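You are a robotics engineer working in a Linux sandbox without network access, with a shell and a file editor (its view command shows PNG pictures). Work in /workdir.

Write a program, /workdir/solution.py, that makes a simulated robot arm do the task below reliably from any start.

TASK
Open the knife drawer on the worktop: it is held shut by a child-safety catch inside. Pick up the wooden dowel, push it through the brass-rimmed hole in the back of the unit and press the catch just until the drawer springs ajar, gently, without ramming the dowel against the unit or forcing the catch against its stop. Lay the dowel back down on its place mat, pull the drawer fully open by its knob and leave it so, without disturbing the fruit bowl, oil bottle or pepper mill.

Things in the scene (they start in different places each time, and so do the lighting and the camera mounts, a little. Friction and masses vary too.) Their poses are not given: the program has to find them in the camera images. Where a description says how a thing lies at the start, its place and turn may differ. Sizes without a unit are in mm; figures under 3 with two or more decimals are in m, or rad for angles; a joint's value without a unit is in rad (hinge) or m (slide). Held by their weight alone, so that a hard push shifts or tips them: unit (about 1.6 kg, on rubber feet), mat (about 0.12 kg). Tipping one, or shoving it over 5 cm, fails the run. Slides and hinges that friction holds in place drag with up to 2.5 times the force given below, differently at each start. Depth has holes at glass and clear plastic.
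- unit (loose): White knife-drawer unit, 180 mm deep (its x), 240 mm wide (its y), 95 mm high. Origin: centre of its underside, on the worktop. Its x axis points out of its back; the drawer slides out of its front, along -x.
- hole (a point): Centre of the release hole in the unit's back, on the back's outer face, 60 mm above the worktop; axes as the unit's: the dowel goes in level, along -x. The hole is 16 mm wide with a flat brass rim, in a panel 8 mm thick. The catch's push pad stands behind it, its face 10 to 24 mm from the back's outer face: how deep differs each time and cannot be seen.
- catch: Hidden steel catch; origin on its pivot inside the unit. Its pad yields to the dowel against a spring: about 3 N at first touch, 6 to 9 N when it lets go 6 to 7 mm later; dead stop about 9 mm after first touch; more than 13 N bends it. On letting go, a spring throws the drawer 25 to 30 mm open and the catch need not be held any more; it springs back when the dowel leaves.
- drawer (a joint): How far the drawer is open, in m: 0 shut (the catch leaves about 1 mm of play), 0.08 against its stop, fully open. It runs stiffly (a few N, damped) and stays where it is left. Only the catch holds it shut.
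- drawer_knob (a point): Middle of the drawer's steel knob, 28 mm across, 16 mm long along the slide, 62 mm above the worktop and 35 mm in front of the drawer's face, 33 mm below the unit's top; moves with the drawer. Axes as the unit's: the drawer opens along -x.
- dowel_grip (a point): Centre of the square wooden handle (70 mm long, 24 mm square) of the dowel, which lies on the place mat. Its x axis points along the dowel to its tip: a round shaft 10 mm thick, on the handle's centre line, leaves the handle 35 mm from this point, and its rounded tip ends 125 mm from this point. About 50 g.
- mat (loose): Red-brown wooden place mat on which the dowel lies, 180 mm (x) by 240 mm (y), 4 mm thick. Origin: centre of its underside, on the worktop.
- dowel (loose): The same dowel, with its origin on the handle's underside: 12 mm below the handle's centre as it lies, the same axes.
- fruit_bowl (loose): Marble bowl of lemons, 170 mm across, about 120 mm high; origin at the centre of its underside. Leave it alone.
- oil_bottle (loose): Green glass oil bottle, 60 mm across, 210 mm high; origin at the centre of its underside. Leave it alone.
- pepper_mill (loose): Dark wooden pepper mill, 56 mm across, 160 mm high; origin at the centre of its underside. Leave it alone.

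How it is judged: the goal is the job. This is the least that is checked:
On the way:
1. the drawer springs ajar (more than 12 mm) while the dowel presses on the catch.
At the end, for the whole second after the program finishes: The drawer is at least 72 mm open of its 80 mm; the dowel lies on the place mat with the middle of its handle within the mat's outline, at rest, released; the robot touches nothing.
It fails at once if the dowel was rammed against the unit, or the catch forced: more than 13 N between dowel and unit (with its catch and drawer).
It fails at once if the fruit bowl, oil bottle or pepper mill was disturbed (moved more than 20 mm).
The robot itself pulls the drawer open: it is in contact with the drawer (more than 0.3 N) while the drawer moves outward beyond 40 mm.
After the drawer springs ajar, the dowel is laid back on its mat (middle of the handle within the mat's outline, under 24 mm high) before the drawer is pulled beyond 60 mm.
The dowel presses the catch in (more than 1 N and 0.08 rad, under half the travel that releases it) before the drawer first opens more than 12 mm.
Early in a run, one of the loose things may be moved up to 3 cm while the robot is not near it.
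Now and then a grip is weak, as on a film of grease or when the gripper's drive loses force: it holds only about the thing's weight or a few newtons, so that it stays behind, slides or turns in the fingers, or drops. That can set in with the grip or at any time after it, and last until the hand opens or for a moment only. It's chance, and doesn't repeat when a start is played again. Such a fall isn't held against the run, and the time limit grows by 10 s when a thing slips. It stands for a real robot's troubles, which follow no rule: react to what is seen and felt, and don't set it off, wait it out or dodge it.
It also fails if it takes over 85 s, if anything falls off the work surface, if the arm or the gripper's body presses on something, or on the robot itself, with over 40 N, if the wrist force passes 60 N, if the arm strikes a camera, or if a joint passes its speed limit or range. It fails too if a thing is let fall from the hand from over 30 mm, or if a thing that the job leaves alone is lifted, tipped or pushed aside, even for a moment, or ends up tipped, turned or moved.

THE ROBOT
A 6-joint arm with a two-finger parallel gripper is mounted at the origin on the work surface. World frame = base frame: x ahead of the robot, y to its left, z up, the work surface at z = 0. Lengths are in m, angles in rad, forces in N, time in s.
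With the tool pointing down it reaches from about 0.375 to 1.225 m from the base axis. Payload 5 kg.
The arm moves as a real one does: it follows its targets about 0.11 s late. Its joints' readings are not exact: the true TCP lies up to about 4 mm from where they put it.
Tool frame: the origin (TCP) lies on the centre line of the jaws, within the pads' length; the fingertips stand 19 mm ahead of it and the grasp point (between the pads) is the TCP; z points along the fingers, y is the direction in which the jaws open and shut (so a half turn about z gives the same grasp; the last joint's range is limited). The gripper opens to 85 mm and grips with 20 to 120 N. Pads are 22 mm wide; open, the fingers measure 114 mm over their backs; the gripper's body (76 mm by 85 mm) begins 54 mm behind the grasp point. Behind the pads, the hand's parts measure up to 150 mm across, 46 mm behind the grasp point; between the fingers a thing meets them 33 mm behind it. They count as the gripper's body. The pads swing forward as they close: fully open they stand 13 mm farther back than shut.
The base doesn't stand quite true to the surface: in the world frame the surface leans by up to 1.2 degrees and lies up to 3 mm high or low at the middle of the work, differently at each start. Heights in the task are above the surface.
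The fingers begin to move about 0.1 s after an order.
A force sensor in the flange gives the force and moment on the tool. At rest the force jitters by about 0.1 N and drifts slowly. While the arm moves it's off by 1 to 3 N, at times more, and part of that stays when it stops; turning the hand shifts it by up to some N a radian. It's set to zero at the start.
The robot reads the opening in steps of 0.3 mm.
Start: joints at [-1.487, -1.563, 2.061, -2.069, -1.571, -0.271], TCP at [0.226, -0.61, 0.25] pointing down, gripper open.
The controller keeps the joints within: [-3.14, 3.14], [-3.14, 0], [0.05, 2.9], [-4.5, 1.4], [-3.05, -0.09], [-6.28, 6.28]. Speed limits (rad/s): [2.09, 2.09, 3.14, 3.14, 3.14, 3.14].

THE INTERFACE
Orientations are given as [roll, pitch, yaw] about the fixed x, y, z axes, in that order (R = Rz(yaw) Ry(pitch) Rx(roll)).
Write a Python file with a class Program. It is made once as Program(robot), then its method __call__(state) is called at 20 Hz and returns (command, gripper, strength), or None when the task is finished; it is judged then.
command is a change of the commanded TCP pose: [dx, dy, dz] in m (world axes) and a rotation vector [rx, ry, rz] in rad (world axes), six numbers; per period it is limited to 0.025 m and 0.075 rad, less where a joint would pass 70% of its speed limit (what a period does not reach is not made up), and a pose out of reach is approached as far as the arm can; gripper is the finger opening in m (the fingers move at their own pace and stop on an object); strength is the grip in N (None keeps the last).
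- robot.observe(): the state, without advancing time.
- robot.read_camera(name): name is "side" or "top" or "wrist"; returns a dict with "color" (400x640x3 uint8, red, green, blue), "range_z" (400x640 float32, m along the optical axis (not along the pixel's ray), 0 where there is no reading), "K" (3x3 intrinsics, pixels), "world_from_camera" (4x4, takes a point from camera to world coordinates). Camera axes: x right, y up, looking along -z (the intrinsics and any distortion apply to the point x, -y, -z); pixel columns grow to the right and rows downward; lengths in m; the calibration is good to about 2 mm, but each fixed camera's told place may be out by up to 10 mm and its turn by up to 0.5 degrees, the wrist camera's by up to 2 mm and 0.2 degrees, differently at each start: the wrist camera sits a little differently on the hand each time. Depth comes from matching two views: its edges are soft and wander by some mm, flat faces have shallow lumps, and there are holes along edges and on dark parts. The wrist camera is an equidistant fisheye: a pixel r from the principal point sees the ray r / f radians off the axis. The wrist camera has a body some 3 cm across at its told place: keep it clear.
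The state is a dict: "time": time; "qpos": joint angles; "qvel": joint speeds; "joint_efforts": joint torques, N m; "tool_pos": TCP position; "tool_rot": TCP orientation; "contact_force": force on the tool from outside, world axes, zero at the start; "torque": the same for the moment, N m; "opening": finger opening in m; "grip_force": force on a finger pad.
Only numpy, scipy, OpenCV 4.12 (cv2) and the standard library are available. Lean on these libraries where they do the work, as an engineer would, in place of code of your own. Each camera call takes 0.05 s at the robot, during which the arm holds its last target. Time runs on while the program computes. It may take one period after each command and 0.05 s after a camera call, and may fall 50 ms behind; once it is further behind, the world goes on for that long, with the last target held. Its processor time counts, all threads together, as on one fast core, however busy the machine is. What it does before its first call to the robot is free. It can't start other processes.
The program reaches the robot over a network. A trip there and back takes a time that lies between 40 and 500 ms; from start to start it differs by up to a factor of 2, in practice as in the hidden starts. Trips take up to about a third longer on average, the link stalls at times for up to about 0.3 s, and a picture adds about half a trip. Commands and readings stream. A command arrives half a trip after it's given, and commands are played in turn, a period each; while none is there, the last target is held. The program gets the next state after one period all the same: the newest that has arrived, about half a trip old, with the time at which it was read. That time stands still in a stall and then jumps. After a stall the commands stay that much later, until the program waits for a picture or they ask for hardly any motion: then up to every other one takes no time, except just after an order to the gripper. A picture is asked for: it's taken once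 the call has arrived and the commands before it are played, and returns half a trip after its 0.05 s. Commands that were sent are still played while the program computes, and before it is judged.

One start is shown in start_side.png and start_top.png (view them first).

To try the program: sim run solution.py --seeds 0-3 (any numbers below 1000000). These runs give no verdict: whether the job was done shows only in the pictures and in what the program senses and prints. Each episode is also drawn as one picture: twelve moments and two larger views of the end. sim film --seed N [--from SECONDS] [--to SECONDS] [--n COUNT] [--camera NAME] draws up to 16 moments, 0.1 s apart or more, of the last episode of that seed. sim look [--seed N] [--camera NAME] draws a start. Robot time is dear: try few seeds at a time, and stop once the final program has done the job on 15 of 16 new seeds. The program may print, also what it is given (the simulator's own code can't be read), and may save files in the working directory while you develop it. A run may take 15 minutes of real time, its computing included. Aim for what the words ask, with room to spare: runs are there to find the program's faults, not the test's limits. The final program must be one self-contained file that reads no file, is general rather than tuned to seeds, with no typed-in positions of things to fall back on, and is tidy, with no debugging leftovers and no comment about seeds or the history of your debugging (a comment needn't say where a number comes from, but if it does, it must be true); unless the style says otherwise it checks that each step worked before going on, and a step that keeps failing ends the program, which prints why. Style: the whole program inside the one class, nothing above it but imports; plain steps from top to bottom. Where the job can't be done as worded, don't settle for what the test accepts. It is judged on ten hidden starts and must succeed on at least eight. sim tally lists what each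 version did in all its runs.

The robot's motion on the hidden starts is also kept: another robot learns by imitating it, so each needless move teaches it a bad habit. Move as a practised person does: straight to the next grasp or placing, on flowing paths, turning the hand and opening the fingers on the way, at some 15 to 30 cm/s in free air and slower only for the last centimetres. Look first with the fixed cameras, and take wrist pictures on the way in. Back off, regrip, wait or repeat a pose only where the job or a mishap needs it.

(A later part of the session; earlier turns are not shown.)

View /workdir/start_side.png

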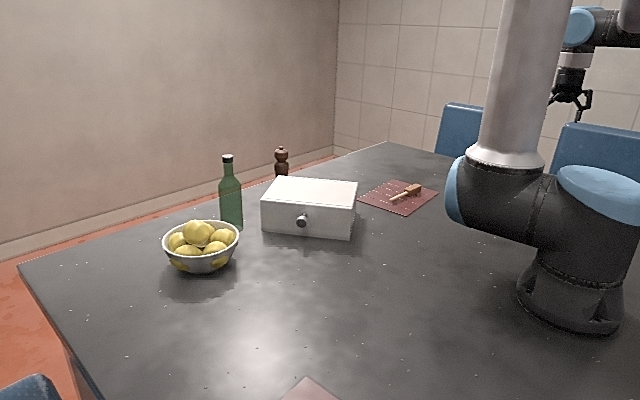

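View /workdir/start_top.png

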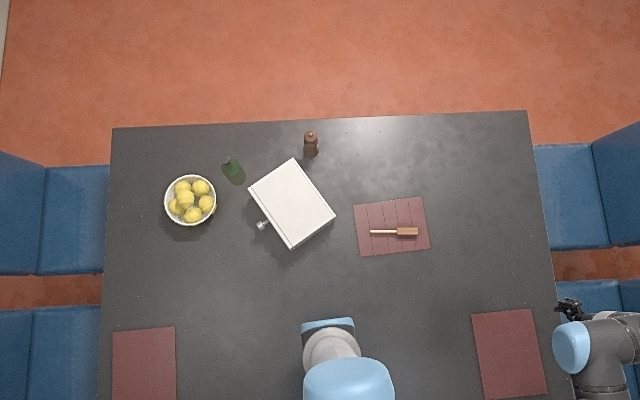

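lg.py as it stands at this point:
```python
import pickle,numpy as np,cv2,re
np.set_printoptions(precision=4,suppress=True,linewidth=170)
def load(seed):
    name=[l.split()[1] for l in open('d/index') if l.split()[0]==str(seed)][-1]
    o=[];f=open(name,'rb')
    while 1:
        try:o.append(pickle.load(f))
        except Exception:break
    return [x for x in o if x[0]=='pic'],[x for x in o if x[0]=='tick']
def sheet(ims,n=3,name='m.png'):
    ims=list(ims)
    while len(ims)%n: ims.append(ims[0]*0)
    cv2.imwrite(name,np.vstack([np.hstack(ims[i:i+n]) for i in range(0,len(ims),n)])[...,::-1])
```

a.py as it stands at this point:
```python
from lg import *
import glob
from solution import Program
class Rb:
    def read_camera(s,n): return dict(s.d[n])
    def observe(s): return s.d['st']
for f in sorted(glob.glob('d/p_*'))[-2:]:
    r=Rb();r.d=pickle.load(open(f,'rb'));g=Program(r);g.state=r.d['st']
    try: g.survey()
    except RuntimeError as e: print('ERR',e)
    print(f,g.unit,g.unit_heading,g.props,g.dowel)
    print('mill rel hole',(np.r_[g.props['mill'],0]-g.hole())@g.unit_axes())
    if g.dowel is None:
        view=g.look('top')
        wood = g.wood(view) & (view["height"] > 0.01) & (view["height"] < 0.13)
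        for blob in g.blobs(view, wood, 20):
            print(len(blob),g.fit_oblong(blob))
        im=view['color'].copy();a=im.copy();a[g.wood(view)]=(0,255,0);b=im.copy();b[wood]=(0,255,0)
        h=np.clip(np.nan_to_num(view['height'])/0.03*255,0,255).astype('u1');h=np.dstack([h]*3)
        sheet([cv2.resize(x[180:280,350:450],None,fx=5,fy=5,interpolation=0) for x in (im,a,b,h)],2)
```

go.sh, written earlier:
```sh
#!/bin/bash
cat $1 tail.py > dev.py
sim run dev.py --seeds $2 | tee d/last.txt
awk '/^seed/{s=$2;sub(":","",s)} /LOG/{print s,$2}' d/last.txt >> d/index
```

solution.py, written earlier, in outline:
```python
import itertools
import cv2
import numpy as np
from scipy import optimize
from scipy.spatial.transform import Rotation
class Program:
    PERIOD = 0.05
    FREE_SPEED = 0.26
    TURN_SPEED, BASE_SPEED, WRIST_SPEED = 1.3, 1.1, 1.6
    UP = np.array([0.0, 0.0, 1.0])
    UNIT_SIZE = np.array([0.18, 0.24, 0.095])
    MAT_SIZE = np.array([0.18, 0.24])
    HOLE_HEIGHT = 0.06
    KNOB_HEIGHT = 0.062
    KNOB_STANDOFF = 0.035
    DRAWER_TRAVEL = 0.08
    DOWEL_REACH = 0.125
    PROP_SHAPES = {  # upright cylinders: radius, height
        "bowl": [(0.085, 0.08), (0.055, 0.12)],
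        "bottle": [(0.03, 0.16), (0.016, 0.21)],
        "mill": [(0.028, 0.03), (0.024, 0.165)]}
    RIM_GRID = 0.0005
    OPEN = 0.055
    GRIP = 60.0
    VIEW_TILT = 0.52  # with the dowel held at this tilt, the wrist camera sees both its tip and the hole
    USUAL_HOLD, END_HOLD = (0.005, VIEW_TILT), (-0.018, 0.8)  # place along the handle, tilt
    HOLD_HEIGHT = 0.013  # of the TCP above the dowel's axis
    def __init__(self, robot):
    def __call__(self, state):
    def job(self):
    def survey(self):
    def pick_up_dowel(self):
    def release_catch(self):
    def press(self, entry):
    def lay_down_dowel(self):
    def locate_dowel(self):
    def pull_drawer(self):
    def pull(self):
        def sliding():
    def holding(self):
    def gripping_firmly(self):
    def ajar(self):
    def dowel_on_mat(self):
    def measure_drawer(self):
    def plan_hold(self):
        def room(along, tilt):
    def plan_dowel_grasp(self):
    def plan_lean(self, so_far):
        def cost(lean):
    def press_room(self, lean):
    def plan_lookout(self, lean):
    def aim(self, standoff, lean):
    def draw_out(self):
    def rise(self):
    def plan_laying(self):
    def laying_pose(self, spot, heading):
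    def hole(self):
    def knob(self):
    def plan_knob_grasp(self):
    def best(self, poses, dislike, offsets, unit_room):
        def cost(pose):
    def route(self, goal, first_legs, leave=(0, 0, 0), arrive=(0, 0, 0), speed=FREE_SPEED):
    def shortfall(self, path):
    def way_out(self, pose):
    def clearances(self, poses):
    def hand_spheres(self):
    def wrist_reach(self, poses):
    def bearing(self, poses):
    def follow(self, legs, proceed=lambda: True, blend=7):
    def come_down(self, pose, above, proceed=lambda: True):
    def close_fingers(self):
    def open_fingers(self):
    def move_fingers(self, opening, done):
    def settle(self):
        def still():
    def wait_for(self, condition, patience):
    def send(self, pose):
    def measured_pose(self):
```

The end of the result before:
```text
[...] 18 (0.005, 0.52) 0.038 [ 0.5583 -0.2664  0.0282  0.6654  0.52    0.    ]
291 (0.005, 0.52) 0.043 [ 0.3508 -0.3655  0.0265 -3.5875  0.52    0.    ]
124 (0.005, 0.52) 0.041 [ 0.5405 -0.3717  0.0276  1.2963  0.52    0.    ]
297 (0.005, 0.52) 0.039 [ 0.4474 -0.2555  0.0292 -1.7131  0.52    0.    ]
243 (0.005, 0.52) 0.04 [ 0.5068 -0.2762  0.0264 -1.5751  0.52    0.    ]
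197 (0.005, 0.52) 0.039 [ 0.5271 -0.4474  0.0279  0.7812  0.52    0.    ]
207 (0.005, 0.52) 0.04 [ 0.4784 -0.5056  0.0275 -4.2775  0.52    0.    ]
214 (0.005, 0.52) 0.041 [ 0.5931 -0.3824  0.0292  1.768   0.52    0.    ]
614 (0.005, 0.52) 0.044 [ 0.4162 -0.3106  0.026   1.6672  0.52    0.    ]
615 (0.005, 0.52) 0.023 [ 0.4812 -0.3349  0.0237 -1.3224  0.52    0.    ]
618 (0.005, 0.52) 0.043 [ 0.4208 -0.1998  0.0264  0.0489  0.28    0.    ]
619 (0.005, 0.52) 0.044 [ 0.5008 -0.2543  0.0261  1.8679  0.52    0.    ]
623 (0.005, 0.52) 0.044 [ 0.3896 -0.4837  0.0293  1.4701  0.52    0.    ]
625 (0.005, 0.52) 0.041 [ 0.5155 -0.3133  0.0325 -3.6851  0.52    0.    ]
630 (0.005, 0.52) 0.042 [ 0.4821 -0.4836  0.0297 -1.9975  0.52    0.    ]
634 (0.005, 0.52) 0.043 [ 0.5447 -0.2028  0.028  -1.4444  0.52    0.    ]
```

```bash
cd /workdir && cp pics/film_43_503.png d/f503.png; sim film --seed 503 --from 2 --to 10 --n 16 --camera wrist; sim film --help | head -20
```

View /workdir/pics/film_43_503.png

```text
picture: /workdir/pics/part_2_503.png
usage: sim film [-h] [--seed SEED] [--from START] [--to STOP] [--n N]
                [--camera CAMERA]

options:
  -h, --help       show this help message and exit
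  --seed SEED
  --from START
  --to STOP
  --n N
  --camera CAMERA
```

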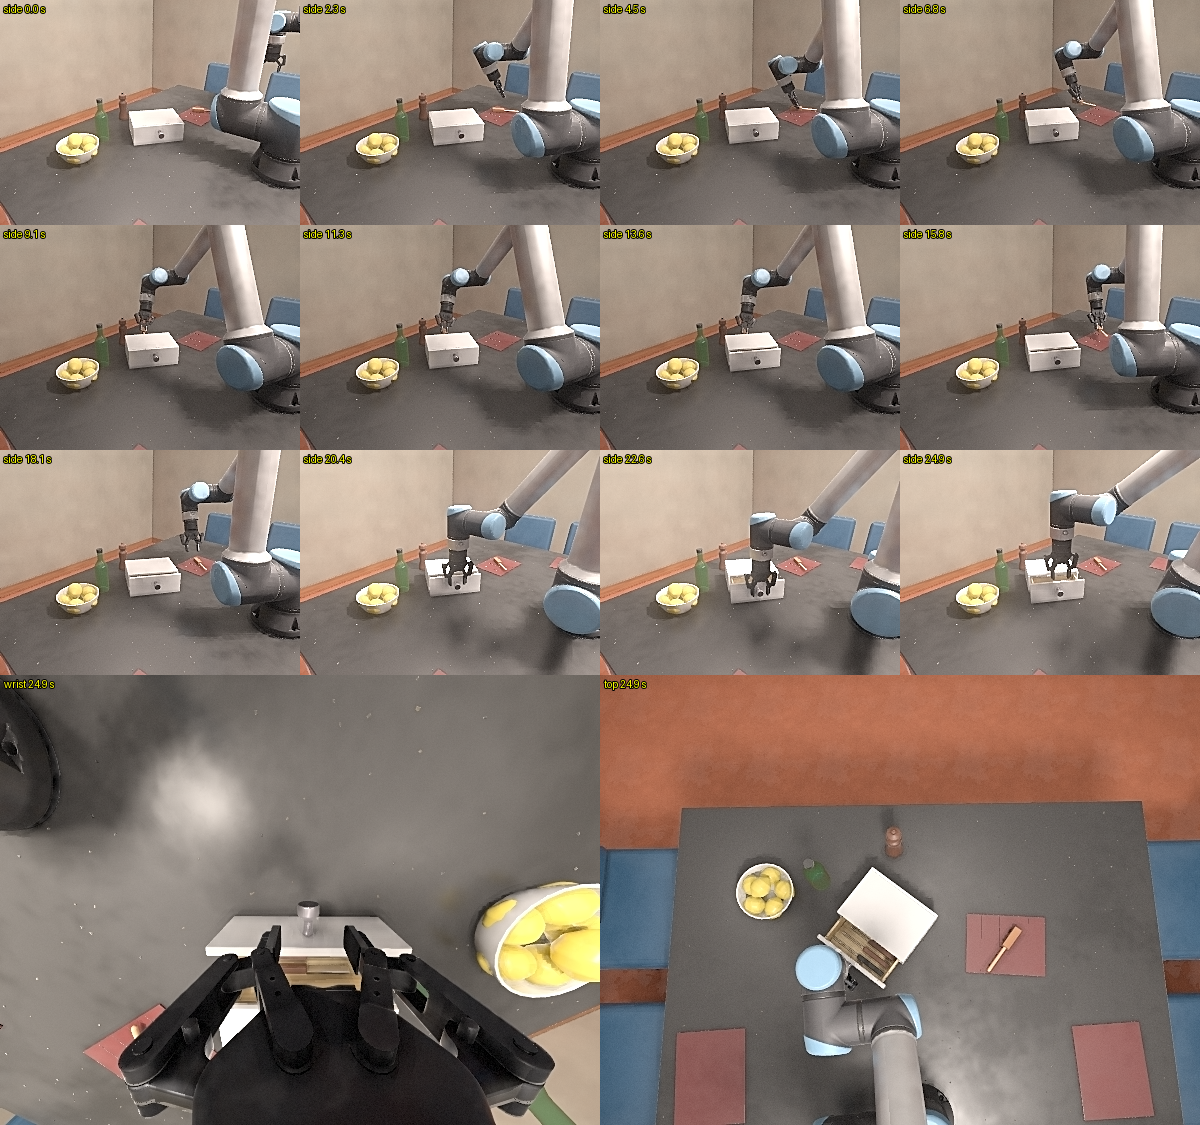

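```bash
cd /workdir && sim film --seed 503 --from 3.2 --to 6.2 --n 16 --camera wrist; ./go.sh solution.py 500-501; cat d/last.txt
```

```text
picture: /workdir/pics/part_3_503.png
seed 500: stopped at 22.06 s: the arm or the gripper's body pressed on something with over 40 N (22.06 s, 0.28 s of it while the program computed)
  peaks (forces smoothed over 0.04 s; joint_speed as a share of its limit): {'wrist_N': 17.62, 'joint_speed': 0.61}
  printed:
    LOG d/r_1799215645079402070.pkl
seed 501: ran (21.57 s, 0.05 s of it while the program computed)
  peaks (forces smoothed over 0.04 s; joint_speed as a share of its limit): {'wrist_N': 11.42, 'joint_speed': 0.47}
  printed:
    LOG d/r_1799215645079422270.pkl
    Done: the dowel is on its mat and the drawer is 80 mm open.
seed 500 drawn, picture: /workdir/pics/film_87_500.png
seed 501 drawn, picture: /workdir/pics/film_87_501.png
2 run
```

View /workdir/pics/film_87_500.png

View /workdir/pics/part_3_503.png

```bash
cd /workdir && cat > t.py <<'E'
from lg import *
import sys
p,t=load(sys.argv[1]);a,b,k=float(sys.argv[2]),float(sys.argv[3]),int(sys.argv[4])
for x in t[::k]:
    st=x[1]
    if a<=st['time']<=b: print('%.2f'%st['time'],x[4].round(3),'F',np.round(st['contact_force'],1),'op %.3f %.0f'%(st['opening'],st['grip_force']),np.round(st['qpos'],2),'/'.join(x[5][1:3]))
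E
python3 t.py 500 0 30 5
```

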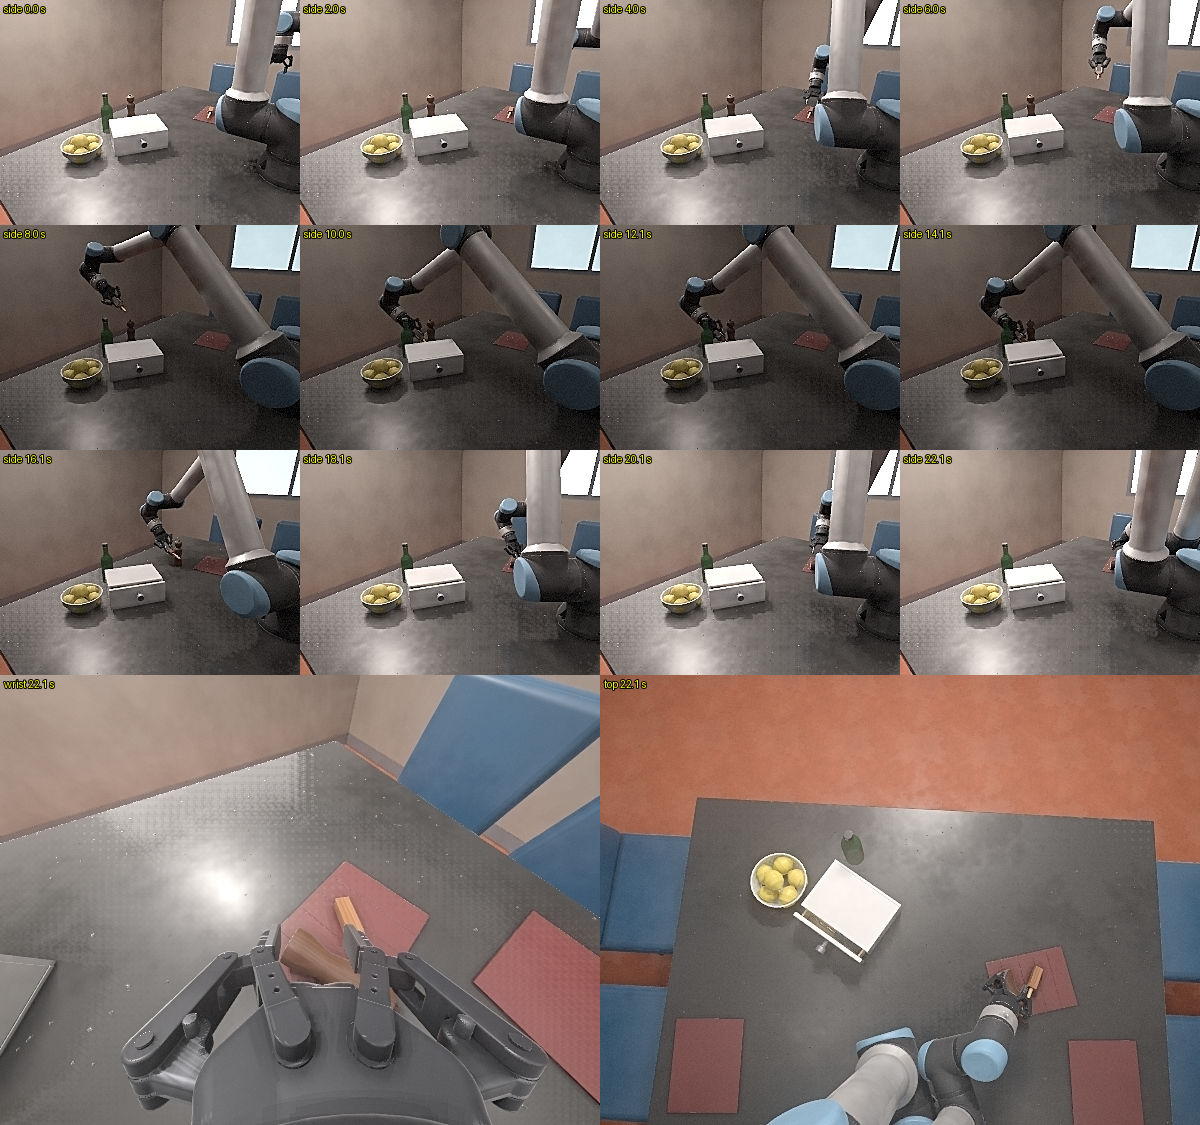

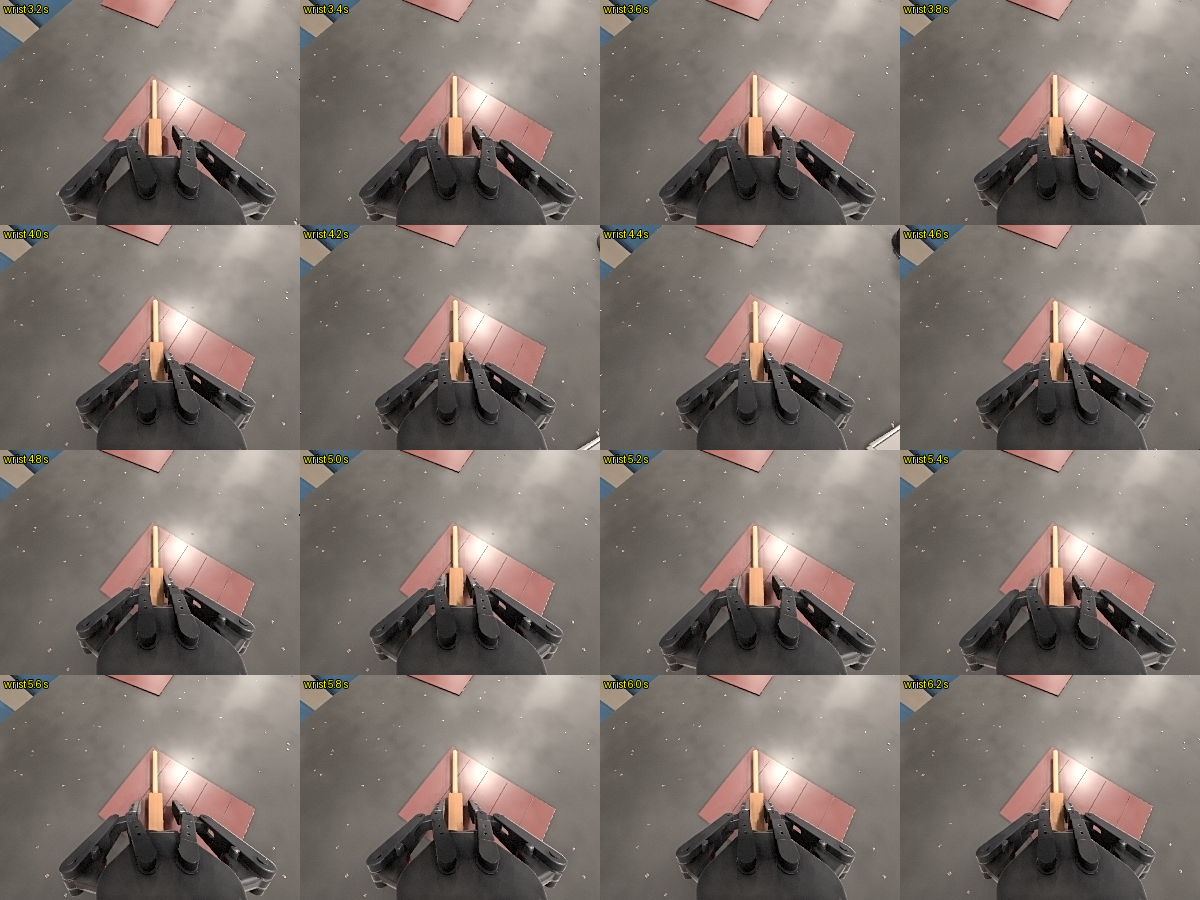

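```text
0.00 [ 0.228 -0.615  0.236 -1.216 -0.023 -0.   ] F [0. 0. 0.] op 0.085 0 [-1.49 -1.56  2.06 -2.07 -1.57 -0.27] pick_up_dowel/follow
0.57 [ 0.229 -0.613  0.236 -1.196 -0.017 -0.   ] F [-0.1 -0.8 -0.3] op 0.073 0 [-1.48 -1.57  2.07 -2.08 -1.57 -0.29] pick_up_dowel/follow
0.82 [ 0.249 -0.595  0.229 -0.968  0.044  0.001] F [-0.3 -1.4 -0.9] op 0.055 0 [-1.46 -1.6   2.12 -2.16 -1.54 -0.49] pick_up_dowel/follow
1.07 [ 0.276 -0.57   0.219 -0.656  0.127  0.002] F [-0.1 -3.4 -0.5] op 0.055 0 [-1.44 -1.63  2.19 -2.25 -1.47 -0.78] pick_up_dowel/follow
1.33 [ 0.303 -0.545  0.209 -0.332  0.213  0.002] F [-0.5 -6.2 -0.7] op 0.055 0 [-1.44 -1.65  2.24 -2.28 -1.37 -1.1 ] pick_up_dowel/follow
1.58 [ 0.329 -0.521  0.199 -0.028  0.294  0.002] F [ 0.6 -8.6 -1.3] op 0.055 0 [-1.43 -1.65  2.26 -2.26 -1.28 -1.4 ] pick_up_dowel/follow
1.82 [ 0.355 -0.497  0.189  0.276  0.375  0.002] F [ 1.4 -9.3 -3.7] op 0.055 0 [-1.42 -1.63  2.26 -2.17 -1.19 -1.7 ] pick_up_dowel/follow
2.08 [ 0.382 -0.471  0.178  0.6    0.462  0.002] F [ 4.3 -8.6 -2.1] op 0.055 0 [-1.38 -1.58  2.21 -2.03 -1.15 -2.02] pick_up_dowel/follow
2.33 [ 0.409 -0.446  0.166  0.914  0.546  0.001] F [ 7.3 -7.5 -2.3] op 0.055 0 [-1.32 -1.5   2.15 -1.88 -1.15 -2.31] pick_up_dowel/follow
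2.58 [ 0.436 -0.422  0.154  1.227  0.63   0.001] F [ 9.2 -7.3 -1.8] op 0.055 0 [-1.24 -1.42  2.06 -1.72 -1.19 -2.57] pick_up_dowel/follow
2.83 [ 0.463 -0.397  0.14   1.541  0.714  0.001] F [ 7.4 -4.1 -0.8] op 0.055 0 [-1.14 -1.32  1.96 -1.58 -1.28 -2.78] pick_up_dowel/follow
3.08 [ 0.485 -0.376  0.122  1.803  0.785  0.001] F [10.2 -3.2 -3.9] op 0.055 0 [-1.04 -1.23  1.89 -1.49 -1.37 -2.93] pick_up_dowel/follow
3.52 [ 0.489 -0.371  0.115  1.859  0.8   -0.   ] F [ 8.9 -3.7 -1.5] op 0.055 0 [-1.02 -1.21  1.87 -1.48 -1.39 -2.95] pick_up_dowel/come_down
3.77 [ 0.487 -0.366  0.088  1.878  0.799 -0.   ] F [ 8.8 -3.1 -2.6] op 0.055 0 [-1.02 -1.18  1.9  -1.52 -1.4  -2.96] pick_up_dowel/come_down
4.02 [ 0.483 -0.359  0.051  1.897  0.801  0.   ] F [ 9.7 -2.9 -3.3] op 0.055 0 [-1.01 -1.15  1.93 -1.59 -1.41 -2.97] pick_up_dowel/come_down
4.27 [ 0.483 -0.358  0.031  1.898  0.8    0.   ] F [10.  -3.7 -3.4] op 0.055 0 [-1.01 -1.12  1.94 -1.62 -1.41 -2.97] pick_up_dowel/come_down
4.65 [ 0.483 -0.358  0.027  1.898  0.8   -0.   ] F [ 9.  -3.  -2.6] op 0.029 0 [-1.01 -1.12  1.94 -1.63 -1.41 -2.97] pick_up_dowel/close_fingers
4.89 [ 0.483 -0.358  0.028  1.898  0.8    0.   ] F [ 8.7 -4.3 -4.5] op 0.023 59 [-1.01 -1.12  1.94 -1.63 -1.41 -2.97] release_catch/follow
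5.14 [ 0.485 -0.356  0.063  1.902  0.801  0.004] F [ 8.2 -4.  -4. ] op 0.023 59 [-1.   -1.16  1.92 -1.57 -1.41 -2.97] release_catch/follow
5.39 [ 0.493 -0.347  0.126  1.918  0.8    0.019] F [ 8.  -4.2 -4.3] op 0.023 59 [-0.98 -1.23  1.88 -1.46 -1.41 -2.95] release_catch/follow
5.65 [ 0.51  -0.328  0.187  1.951  0.8    0.051] F [ 8.6 -4.2 -4.7] op 0.023 59 [-0.93 -1.28  1.82 -1.35 -1.42 -2.92] release_catch/follow
5.90 [ 0.534 -0.3    0.24   1.999  0.8    0.098] F [ 7.4 -4.8 -3.4] op 0.023 59 [-0.86 -1.31  1.76 -1.25 -1.44 -2.87] release_catch/follow
6.15 [ 0.566 -0.264  0.284  2.061  0.8    0.158] F [ 8.5 -4.3 -3.6] op 0.023 59 [-0.76 -1.31  1.68 -1.15 -1.46 -2.8 ] release_catch/follow
6.39 [ 0.601 -0.223  0.316  2.13   0.8    0.226] F [ 7.9 -3.8 -5.3] op 0.023 59 [-0.66 -1.29  1.6  -1.08 -1.48 -2.73] release_catch/follow
6.65 [ 0.642 -0.175  0.339  2.211  0.8    0.305] F [ 6.1 -3.6 -4.2] op 0.023 59 [-0.55 -1.24  1.5  -1.   -1.51 -2.65] release_catch/follow
6.89 [ 0.682 -0.129  0.349  2.291  0.8    0.383] F [ 6.  -4.9 -3.7] op 0.023 59 [-0.45 -1.18  1.4  -0.94 -1.54 -2.58] release_catch/follow
7.15 [ 0.726 -0.078  0.348  2.377  0.8    0.467] F [ 6.6 -3.  -3. ] op 0.023 59 [-0.34 -1.1   1.29 -0.88 -1.57 -2.51] release_catch/follow
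7.40 [ 0.768 -0.031  0.334  2.459  0.8    0.547] F [ 5.9 -4.  -2.9] op 0.023 59 [-0.25 -1.01  1.18 -0.83 -1.61 -2.44] release_catch/follow
7.65 [0.806 0.013 0.306 2.534 0.8   0.62 ] F [ 6.9 -4.6 -5.3] op 0.023 59 [-0.17 -0.91  1.08 -0.79 -1.64 -2.39] release_catch/follow
7.90 [0.837 0.05  0.263 2.597 0.8   0.681] F [ 5.5 -4.3 -3.1] op 0.023 59 [-0.11 -0.81  1.   -0.77 -1.68 -2.34] release_catch/follow
8.15 [0.859 0.076 0.209 2.641 0.8   0.724] F [ 5.  -5.8 -3.9] op 0.023 59 [-0.07 -0.73  0.96 -0.79 -1.7  -2.31] release_catch/follow
8.39 [0.87  0.089 0.149 2.662 0.8   0.745] F [ 5.4 -4.8 -4.6] op 0.023 59 [-0.05 -0.67  0.96 -0.84 -1.71 -2.29] release_catch/follow
8.82 [0.873 0.092 0.109 2.668 0.8   0.75 ] F [ 5.3 -5.5 -3.7] op 0.023 59 [-0.05 -0.63  0.97 -0.88 -1.72 -2.29] release_catch/follow
9.08 [0.867 0.096 0.104 2.665 0.798 0.75 ] F [ 6.8 -6.6 -3.7] op 0.023 59 [-0.04 -0.64  0.99 -0.9  -1.71 -2.29] release_catch/follow
9.33 [0.842 0.106 0.084 2.661 0.794 0.75 ] F [ 6.6 -5.3 -3.9] op 0.023 59 [-0.04 -0.67  1.08 -0.97 -1.71 -2.28] release_catch/follow
9.57 [0.815 0.099 0.069 2.657 0.791 0.75 ] F [ 5.3 -6.  -4.2] op 0.023 59 [-0.04 -0.7   1.17 -1.02 -1.71 -2.28] release_catch/follow
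10.08 [0.813 0.099 0.069 2.656 0.79  0.75 ] F [ 6.1 -5.1 -3.7] op 0.023 59 [-0.04 -0.71  1.19 -1.03 -1.71 -2.28] release_catch/follow
10.32 [0.804 0.103 0.07  2.655 0.79  0.75 ] F [ 5.8 -5.9 -4.1] op 0.023 59 [-0.04 -0.72  1.21 -1.04 -1.71 -2.28] release_catch/follow
10.57 [0.799 0.106 0.07  2.655 0.79  0.75 ] F [ 5.1 -5.5 -4.5] op 0.023 59 [-0.04 -0.73  1.22 -1.05 -1.71 -2.28] release_catch/press
10.83 [0.798 0.107 0.069 2.655 0.79  0.75 ] F [ 5.8 -5.4 -3.8] op 0.023 59 [-0.04 -0.73  1.23 -1.05 -1.71 -2.28] release_catch/press
11.08 [0.797 0.107 0.069 2.655 0.79  0.75 ] F [ 5.6 -5.9 -4.2] op 0.023 59 [-0.04 -0.73  1.23 -1.05 -1.7  -2.28] release_catch/press
11.32 [0.796 0.108 0.07  2.655 0.79  0.75 ] F [ 5.6 -5.6 -4.3] op 0.023 59 [-0.04 -0.73  1.23 -1.05 -1.7  -2.28] release_catch/press
11.57 [0.795 0.108 0.07  2.655 0.79  0.75 ] F [ 5.9 -5.6 -4. ] op 0.023 59 [-0.04 -0.73  1.24 -1.05 -1.7  -2.28] release_catch/press
11.82 [0.794 0.109 0.069 2.655 0.79  0.75 ] F [ 6.4 -5.8 -4.1] op 0.023 59 [-0.03 -0.74  1.24 -1.06 -1.7  -2.28] release_catch/press
12.07 [0.791 0.11  0.069 2.655 0.79  0.75 ] F [ 6.3 -5.7 -3.8] op 0.023 59 [-0.03 -0.74  1.25 -1.06 -1.7  -2.28] release_catch/press
12.33 [0.788 0.112 0.07  2.655 0.79  0.75 ] F [ 5.2 -5.5 -4. ] op 0.023 59 [-0.03 -0.74  1.25 -1.06 -1.7  -2.28] release_catch/press
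12.58 [0.786 0.113 0.07  2.655 0.79  0.75 ] F [ 5.7 -5.7 -3.8] op 0.023 59 [-0.03 -0.75  1.26 -1.07 -1.7  -2.28] release_catch/press
12.82 [0.783 0.115 0.069 2.655 0.79  0.75 ] F [ 5.6 -5.4 -3.9] op 0.023 59 [-0.03 -0.75  1.27 -1.07 -1.7  -2.28] release_catch/press
13.08 [0.781 0.116 0.07  2.655 0.789 0.75 ] F [10.  -7.4 -3.9] op 0.023 59 [-0.03 -0.75  1.27 -1.07 -1.7  -2.27] release_catch/press
13.33 [0.778 0.117 0.07  2.654 0.789 0.75 ] F [10.6 -7.7 -3.7] op 0.023 59 [-0.03 -0.76  1.28 -1.08 -1.7  -2.27] release_catch/press
13.95 [0.776 0.118 0.07  2.654 0.789 0.75 ] F [10.  -8.3 -3.2] op 0.023 59 [-0.03 -0.76  1.29 -1.08 -1.7  -2.27] lay_down_dowel/follow
14.19 [0.778 0.117 0.07  2.655 0.79  0.75 ] F [ 6.3 -6.7 -3.5] op 0.023 59 [-0.03 -0.76  1.28 -1.08 -1.7  -2.27] lay_down_dowel/follow
14.45 [0.796 0.108 0.07  2.655 0.79  0.75 ] F [ 4.1 -4.4 -4.5] op 0.023 59 [-0.04 -0.73  1.23 -1.05 -1.7  -2.28] lay_down_dowel/follow
14.70 [0.816 0.097 0.07  2.655 0.791 0.749] F [ 5.2 -5.8 -4. ] op 0.023 59 [-0.05 -0.7   1.18 -1.03 -1.71 -2.28] lay_down_dowel/follow
14.95 [0.836 0.061 0.071 2.656 0.791 0.71 ] F [ 7.1 -4.  -4.9] op 0.023 59 [-0.08 -0.69  1.14 -1.03 -1.73 -2.34] lay_down_dowel/follow
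15.20 [0.822 0.003 0.074 2.655 0.791 0.626] F [ 5.7 -2.8 -4.7] op 0.023 59 [-0.15 -0.74  1.22 -1.1  -1.74 -2.44] lay_down_dowel/follow
15.44 [ 0.792 -0.052  0.077  2.655  0.791  0.54 ] F [ 6.3 -3.7 -3.1] op 0.023 59 [-0.22 -0.81  1.33 -1.19 -1.75 -2.55] lay_down_dowel/follow
15.69 [ 0.756 -0.107  0.08   2.655  0.791  0.452] F [ 5.6 -2.  -5.1] op 0.023 59 [-0.3  -0.88  1.43 -1.26 -1.75 -2.67] lay_down_dowel/follow
15.94 [ 0.717 -0.158  0.082  2.655  0.791  0.366] F [ 8.5 -1.8 -4.7] op 0.023 59 [-0.38 -0.94  1.53 -1.33 -1.76 -2.79] lay_down_dowel/follow
16.19 [ 0.675 -0.208  0.084  2.655  0.791  0.28 ] F [ 6.9 -1.6 -4. ] op 0.023 59 [-0.47 -0.99  1.61 -1.39 -1.77 -2.92] lay_down_dowel/follow
16.44 [ 0.63  -0.255  0.085  2.655  0.791  0.196] F [ 6.4 -2.6 -5.2] op 0.023 59 [-0.56 -1.04  1.68 -1.44 -1.77 -3.04] lay_down_dowel/follow
16.69 [ 0.582 -0.298  0.086  2.655  0.79   0.114] F [ 9.9 -0.6 -4.2] op 0.023 59 [-0.65 -1.08  1.75 -1.47 -1.78 -3.17] lay_down_dowel/follow
16.95 [ 0.525 -0.333  0.084  2.655  0.79   0.037] F [ 8.5 -1.7 -3.4] op 0.023 59 [-0.75 -1.13  1.82 -1.51 -1.79 -3.3 ] lay_down_dowel/follow
17.32 [ 0.482 -0.338  0.079  2.655  0.79   0.   ] F [ 8.  -1.1 -0.2] op 0.023 59 [-0.8  -1.17  1.9  -1.55 -1.8  -3.36] lay_down_dowel/come_down
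17.57 [ 0.476 -0.34   0.076  2.655  0.79   0.   ] F [ 7.8 -1.2  5.6] op 0.023 60 [-0.81 -1.17  1.91 -1.56 -1.81 -3.37] lay_down_dowel/come_down
17.75 [ 0.455 -0.349  0.063  2.655  0.787  0.   ] F [10.4 -1.2 12.1] op 0.023 63 [-0.84 -1.17  1.94 -1.6  -1.82 -3.39] lay_down_dowel/come_down
18.07 [ 0.44  -0.356  0.041  2.655  0.786  0.001] F [ 9.9 -3.3  6.7] op 0.023 66 [-0.86 -1.15  1.97 -1.66 -1.84 -3.41] lay_down_dowel/come_down
18.47 [ 0.439 -0.355  0.028  2.655  0.788 -0.   ] F [ 8.6 -0.5 -2.3] op 0.041 0 [-0.86 -1.14  1.97 -1.68 -1.84 -3.41] open_fingers/move_fingers
19.24 [ 0.439 -0.355  0.03   2.655  0.788 -0.   ] F [ 8.2 -0.6 -4.8] op 0.055 0 [-0.86 -1.14  1.97 -1.67 -1.84 -3.41] pick_up_dowel/follow
19.49 [ 0.439 -0.354  0.054  2.621  0.787 -0.   ] F [ 8.  -0.7 -3.4] op 0.055 0 [-0.87 -1.17  1.96 -1.63 -1.82 -3.39] pick_up_dowel/follow
19.74 [ 0.436 -0.346  0.071  2.367  0.784 -0.   ] F [ 9.6 -1.7 -2.4] op 0.055 0 [-0.93 -1.2   1.96 -1.58 -1.68 -3.25] pick_up_dowel/follow
19.98 [ 0.432 -0.336  0.079  2.054  0.782 -0.   ] F [ 8.6 -4.9 -1.6] op 0.055 0 [-1.01 -1.24  2.   -1.57 -1.52 -3.08] pick_up_dowel/follow
20.24 [ 0.428 -0.326  0.088  1.718  0.78   0.   ] F [ 8.8 -4.4 -3.7] op 0.055 0 [-1.1  -1.31  2.08 -1.61 -1.35 -2.91] pick_up_dowel/follow
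20.48 [ 0.424 -0.316  0.096  1.404  0.777  0.   ] F [ 8.9 -6.3 -2.4] op 0.055 0 [-1.18 -1.39  2.18 -1.69 -1.19 -2.73] pick_up_dowel/follow
20.74 [ 0.42  -0.305  0.104  1.068  0.774  0.   ] F [ 6.5 -6.7 -3.2] op 0.055 0 [-1.27 -1.49  2.31 -1.82 -1.04 -2.51] pick_up_dowel/follow
20.98 [ 0.416 -0.296  0.111  0.753  0.772  0.   ] F [ 6.9 -7.6 -2.3] op 0.055 0 [-1.34 -1.6   2.45 -1.98 -0.92 -2.25] pick_up_dowel/follow
21.23 [ 0.412 -0.285  0.119  0.428  0.769 -0.   ] F [ 5.6 -8.5 -3.3] op 0.055 0 [-1.4  -1.72  2.6  -2.23 -0.83 -1.92] pick_up_dowel/follow
21.49 [ 0.408 -0.275  0.125  0.093  0.765 -0.   ] F [ 3.7 -8.7 -3.8] op 0.055 0 [-1.42 -1.81  2.74 -2.57 -0.8  -1.5 ] pick_up_dowel/follow
21.74 [ 0.404 -0.265  0.131 -0.225  0.762 -0.   ] F [ 3.8 -8.1 -3.3] op 0.055 0 [-1.38 -1.83  2.85 -2.98 -0.88 -1.02] pick_up_dowel/follow
21.98 [ 0.4   -0.256  0.136 -0.496  0.76  -0.001] F [ 2.6 -7.2 -2.1] op 0.055 0 [-1.26 -1.77  2.89 -3.32 -1.07 -0.61] pick_up_dowel/follow
```

```bash
cd /workdir && cat > a.py <<'E'
from lg import *
from solution import Program
p,t=load(500)
class Rb:
    def read_camera(s,n): return dict(s.x[2])
    def observe(s): return s.x[3]
r=Rb();g=Program(r)
ims=[]
for x in p:
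    print('%.2f'%x[3]['time'],x[1],x[4].get('held'),x[4].get('unit'),x[4].get('drawer'))
# replay prop estimates
it=iter(p);g=Program(r)
class R2:
    def read_camera(s,n):
        s.x=next(it);assert s.x[1]==n;print('   pic',n,'%.2f'%s.x[3]['time'],{k:v.round(3) for k,v in g.props.items()});return dict(s.x[2])
    def observe(s): return s.x[3]
g=Program(R2())
R=g.route
def route(goal,first,*a,**k):
    out=R(goal,first,*a,**k);path=np.array([q for q,_ in out]);u,pr=g.clearances(path)
    print('route',goal,'short',g.shortfall(path[len(first):]),'\n props',(pr*1e3).round(0),'\n z',(path[:,2]*1e3).round(0),g.way_out(path[0]))
    pickle.dump((goal,first,a,k,{k:v for k,v in g.__dict__.items() if k not in('robot','steps','route')}),open('d/route_%.0f.pkl'%g.state['time'],'wb'))
    return out
g.route=route
for x in t:
    if x[1]['time']>16:break
    g(x[1])
E
python3 a.py
```

```text
0.10 top None None 0.0
0.27 wrist None [0.5889 0.1925 0.    ] 0.0
3.25 wrist None [0.5889 0.1925 0.    ] 0.0
4.50 top None [0.5889 0.1925 0.    ] 0.0
8.68 wrist [ 0.0032  0.     -0.022   0.     -0.8   ] [0.6055 0.2042 0.    ] 0.0
9.72 wrist [-0.0003 -0.0004 -0.019  -0.002  -0.7906] [ 0.5931  0.2136 -0.001 ] 0.0
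9.83 side [ 0.0007 -0.0007 -0.02   -0.002  -0.7905] [ 0.5934  0.213  -0.001 ] 0.0
13.56 side [ 0.0007 -0.0007 -0.02   -0.002  -0.7905] [ 0.5934  0.213  -0.001 ] 0.0
13.78 side [ 0.0007 -0.0007 -0.02   -0.002  -0.7905] [ 0.5934  0.213  -0.001 ] None
13.89 side [ 0.0007 -0.0007 -0.02   -0.002  -0.7905] [ 0.5934  0.213  -0.001 ] None
17.27 wrist [ 0.0007 -0.0007 -0.02   -0.002  -0.7905] [ 0.5934  0.213  -0.001 ] None
18.37 top None [ 0.5934  0.213  -0.001 ] None
18.62 wrist None [ 0.5934  0.213  -0.001 ] None
18.75 top None [ 0.5934  0.213  -0.001 ] None
18.88 side None [ 0.5934  0.213  -0.001 ] None
18.98 side None [ 0.5934  0.213  -0.001 ] None
   pic top 0.10 {}
   pic wrist 0.27 {'bowl': array([0.679, 0.426], dtype=float32), 'bottle': array([0.779, 0.213], dtype=float32), 'mill': array([0.781, 0.042], dtype=float32)}
route [ 0.4895 -0.3717  0.1165  1.858   0.8     0.    ] short 0 
 props [783. 780. 776. 771. 764. 756. 747. 737. 728. 718. 708. 699. 689. 679. 670. 662. 654. 646. 637. 626. 616. 606. 596. 586. 577. 563. 548. 533. 520. 507. 495. 484. 475.
 466. 459. 453. 448. 444. 442. 441.] 
 z [236. 236. 235. 234. 232. 231. 229. 227. 224. 222. 219. 216. 213. 210. 206. 203. 199. 195. 192. 188. 184. 180. 176. 172. 168. 164. 160. 156. 152. 148. 144. 140. 137.
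 134. 130. 127. 124. 121. 119. 116.] [0. 0. 0.]
   pic wrist 3.25 {'bowl': array([0.679, 0.426], dtype=float32), 'bottle': array([0.779, 0.213], dtype=float32), 'mill': array([0.781, 0.042], dtype=float32)}
   pic top 4.50 {'bowl': array([0.679, 0.426], dtype=float32), 'bottle': array([0.779, 0.213], dtype=float32), 'mill': array([0.781, 0.042], dtype=float32)}
route [0.8729 0.0916 0.1095 2.6675 0.8    0.75  ] short 0.005833049757892811 
 props [403. 402. 400. 394. 387. 379. 370. 361. 352. 343. 334. 325. 316. 307. 295. 282. 268. 254. 240. 227. 213. 200. 187. 175. 163. 152. 141. 130. 119. 108.  95.  82.  67.
  53.  40.  32.  30.  34.  37.  37.] 
 z [ 56.  84. 111. 136. 160. 182. 203. 223. 241. 258. 273. 287. 300. 311. 321. 329. 337. 342. 347. 349. 351. 351. 350. 347. 343. 337. 330. 322. 312. 300. 288. 274. 258.
 241. 223. 203. 182. 159. 135. 110.] [0. 0. 0.]
   pic wrist 8.68 {'bowl': array([0.68 , 0.425], dtype=float32), 'bottle': array([0.782, 0.209], dtype=float32), 'mill': array([0.783, 0.041], dtype=float32)}
route [0.8153 0.0987 0.0693 2.6568 0.7906 0.75  ] short 0 
 props [36. 36. 36. 35. 35. 35. 35. 35. 35. 35. 35. 35. 34. 34. 34. 33. 33. 33. 33. 32. 32. 32. 31. 31. 31. 30. 29. 28. 27. 26. 25. 23. 22. 20. 18. 17. 15. 13. 11.  9.] 
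 z [109. 109. 109. 108. 108. 107. 106. 105. 104. 103. 102. 101. 100.  98.  97.  95.  94.  92.  91.  89.  88.  86.  85.  83.  82.  81.  79.  78.  77.  76.  75.  74.  73.
  72.  71.  70.  70.  70.  69.  69.] [0. 0. 0.]
   pic wrist 9.72 {'bowl': array([0.68 , 0.425], dtype=float32), 'bottle': array([0.782, 0.209], dtype=float32), 'mill': array([0.776, 0.051])}
   pic side 9.83 {'bowl': array([0.68 , 0.425], dtype=float32), 'bottle': array([0.782, 0.209], dtype=float32), 'mill': array([0.776, 0.051])}
   pic side 13.56 {'bowl': array([0.68 , 0.425], dtype=float32), 'bottle': array([0.782, 0.209], dtype=float32), 'mill': array([0.776, 0.051])}
   pic side 13.78 {'bowl': array([0.68 , 0.425], dtype=float32), 'bottle': array([0.782, 0.209], dtype=float32), 'mill': array([0.776, 0.051])}
   pic side 13.89 {'bowl': array([0.68 , 0.425], dtype=float32), 'bottle': array([0.782, 0.209], dtype=float32), 'mill': array([0.776, 0.051])}
route [ 0.4812 -0.3377  0.079   2.6551  0.7905  0.    ] short 0.031182943237632404 
 props [ 10.  11.   9.   6.   1.  -4. -10. -16. -22. -17.  -6.   6.  21.  37.  54.  65.  75.  87. 102. 117. 131. 146. 163. 180. 197. 215. 233. 251. 268. 285. 301. 316. 330.
 342. 354. 364. 372. 379. 384. 387. 388.] 
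 z [70. 70. 70. 70. 70. 71. 71. 72. 72. 73. 74. 75. 75. 76. 77. 78. 79. 79. 80. 81. 82. 82. 83. 84. 84. 85. 85. 86. 86. 86. 86. 86. 86. 85. 85. 84. 84. 83. 82. 80. 79.] [0.0161 0.0253 0.    ]
```

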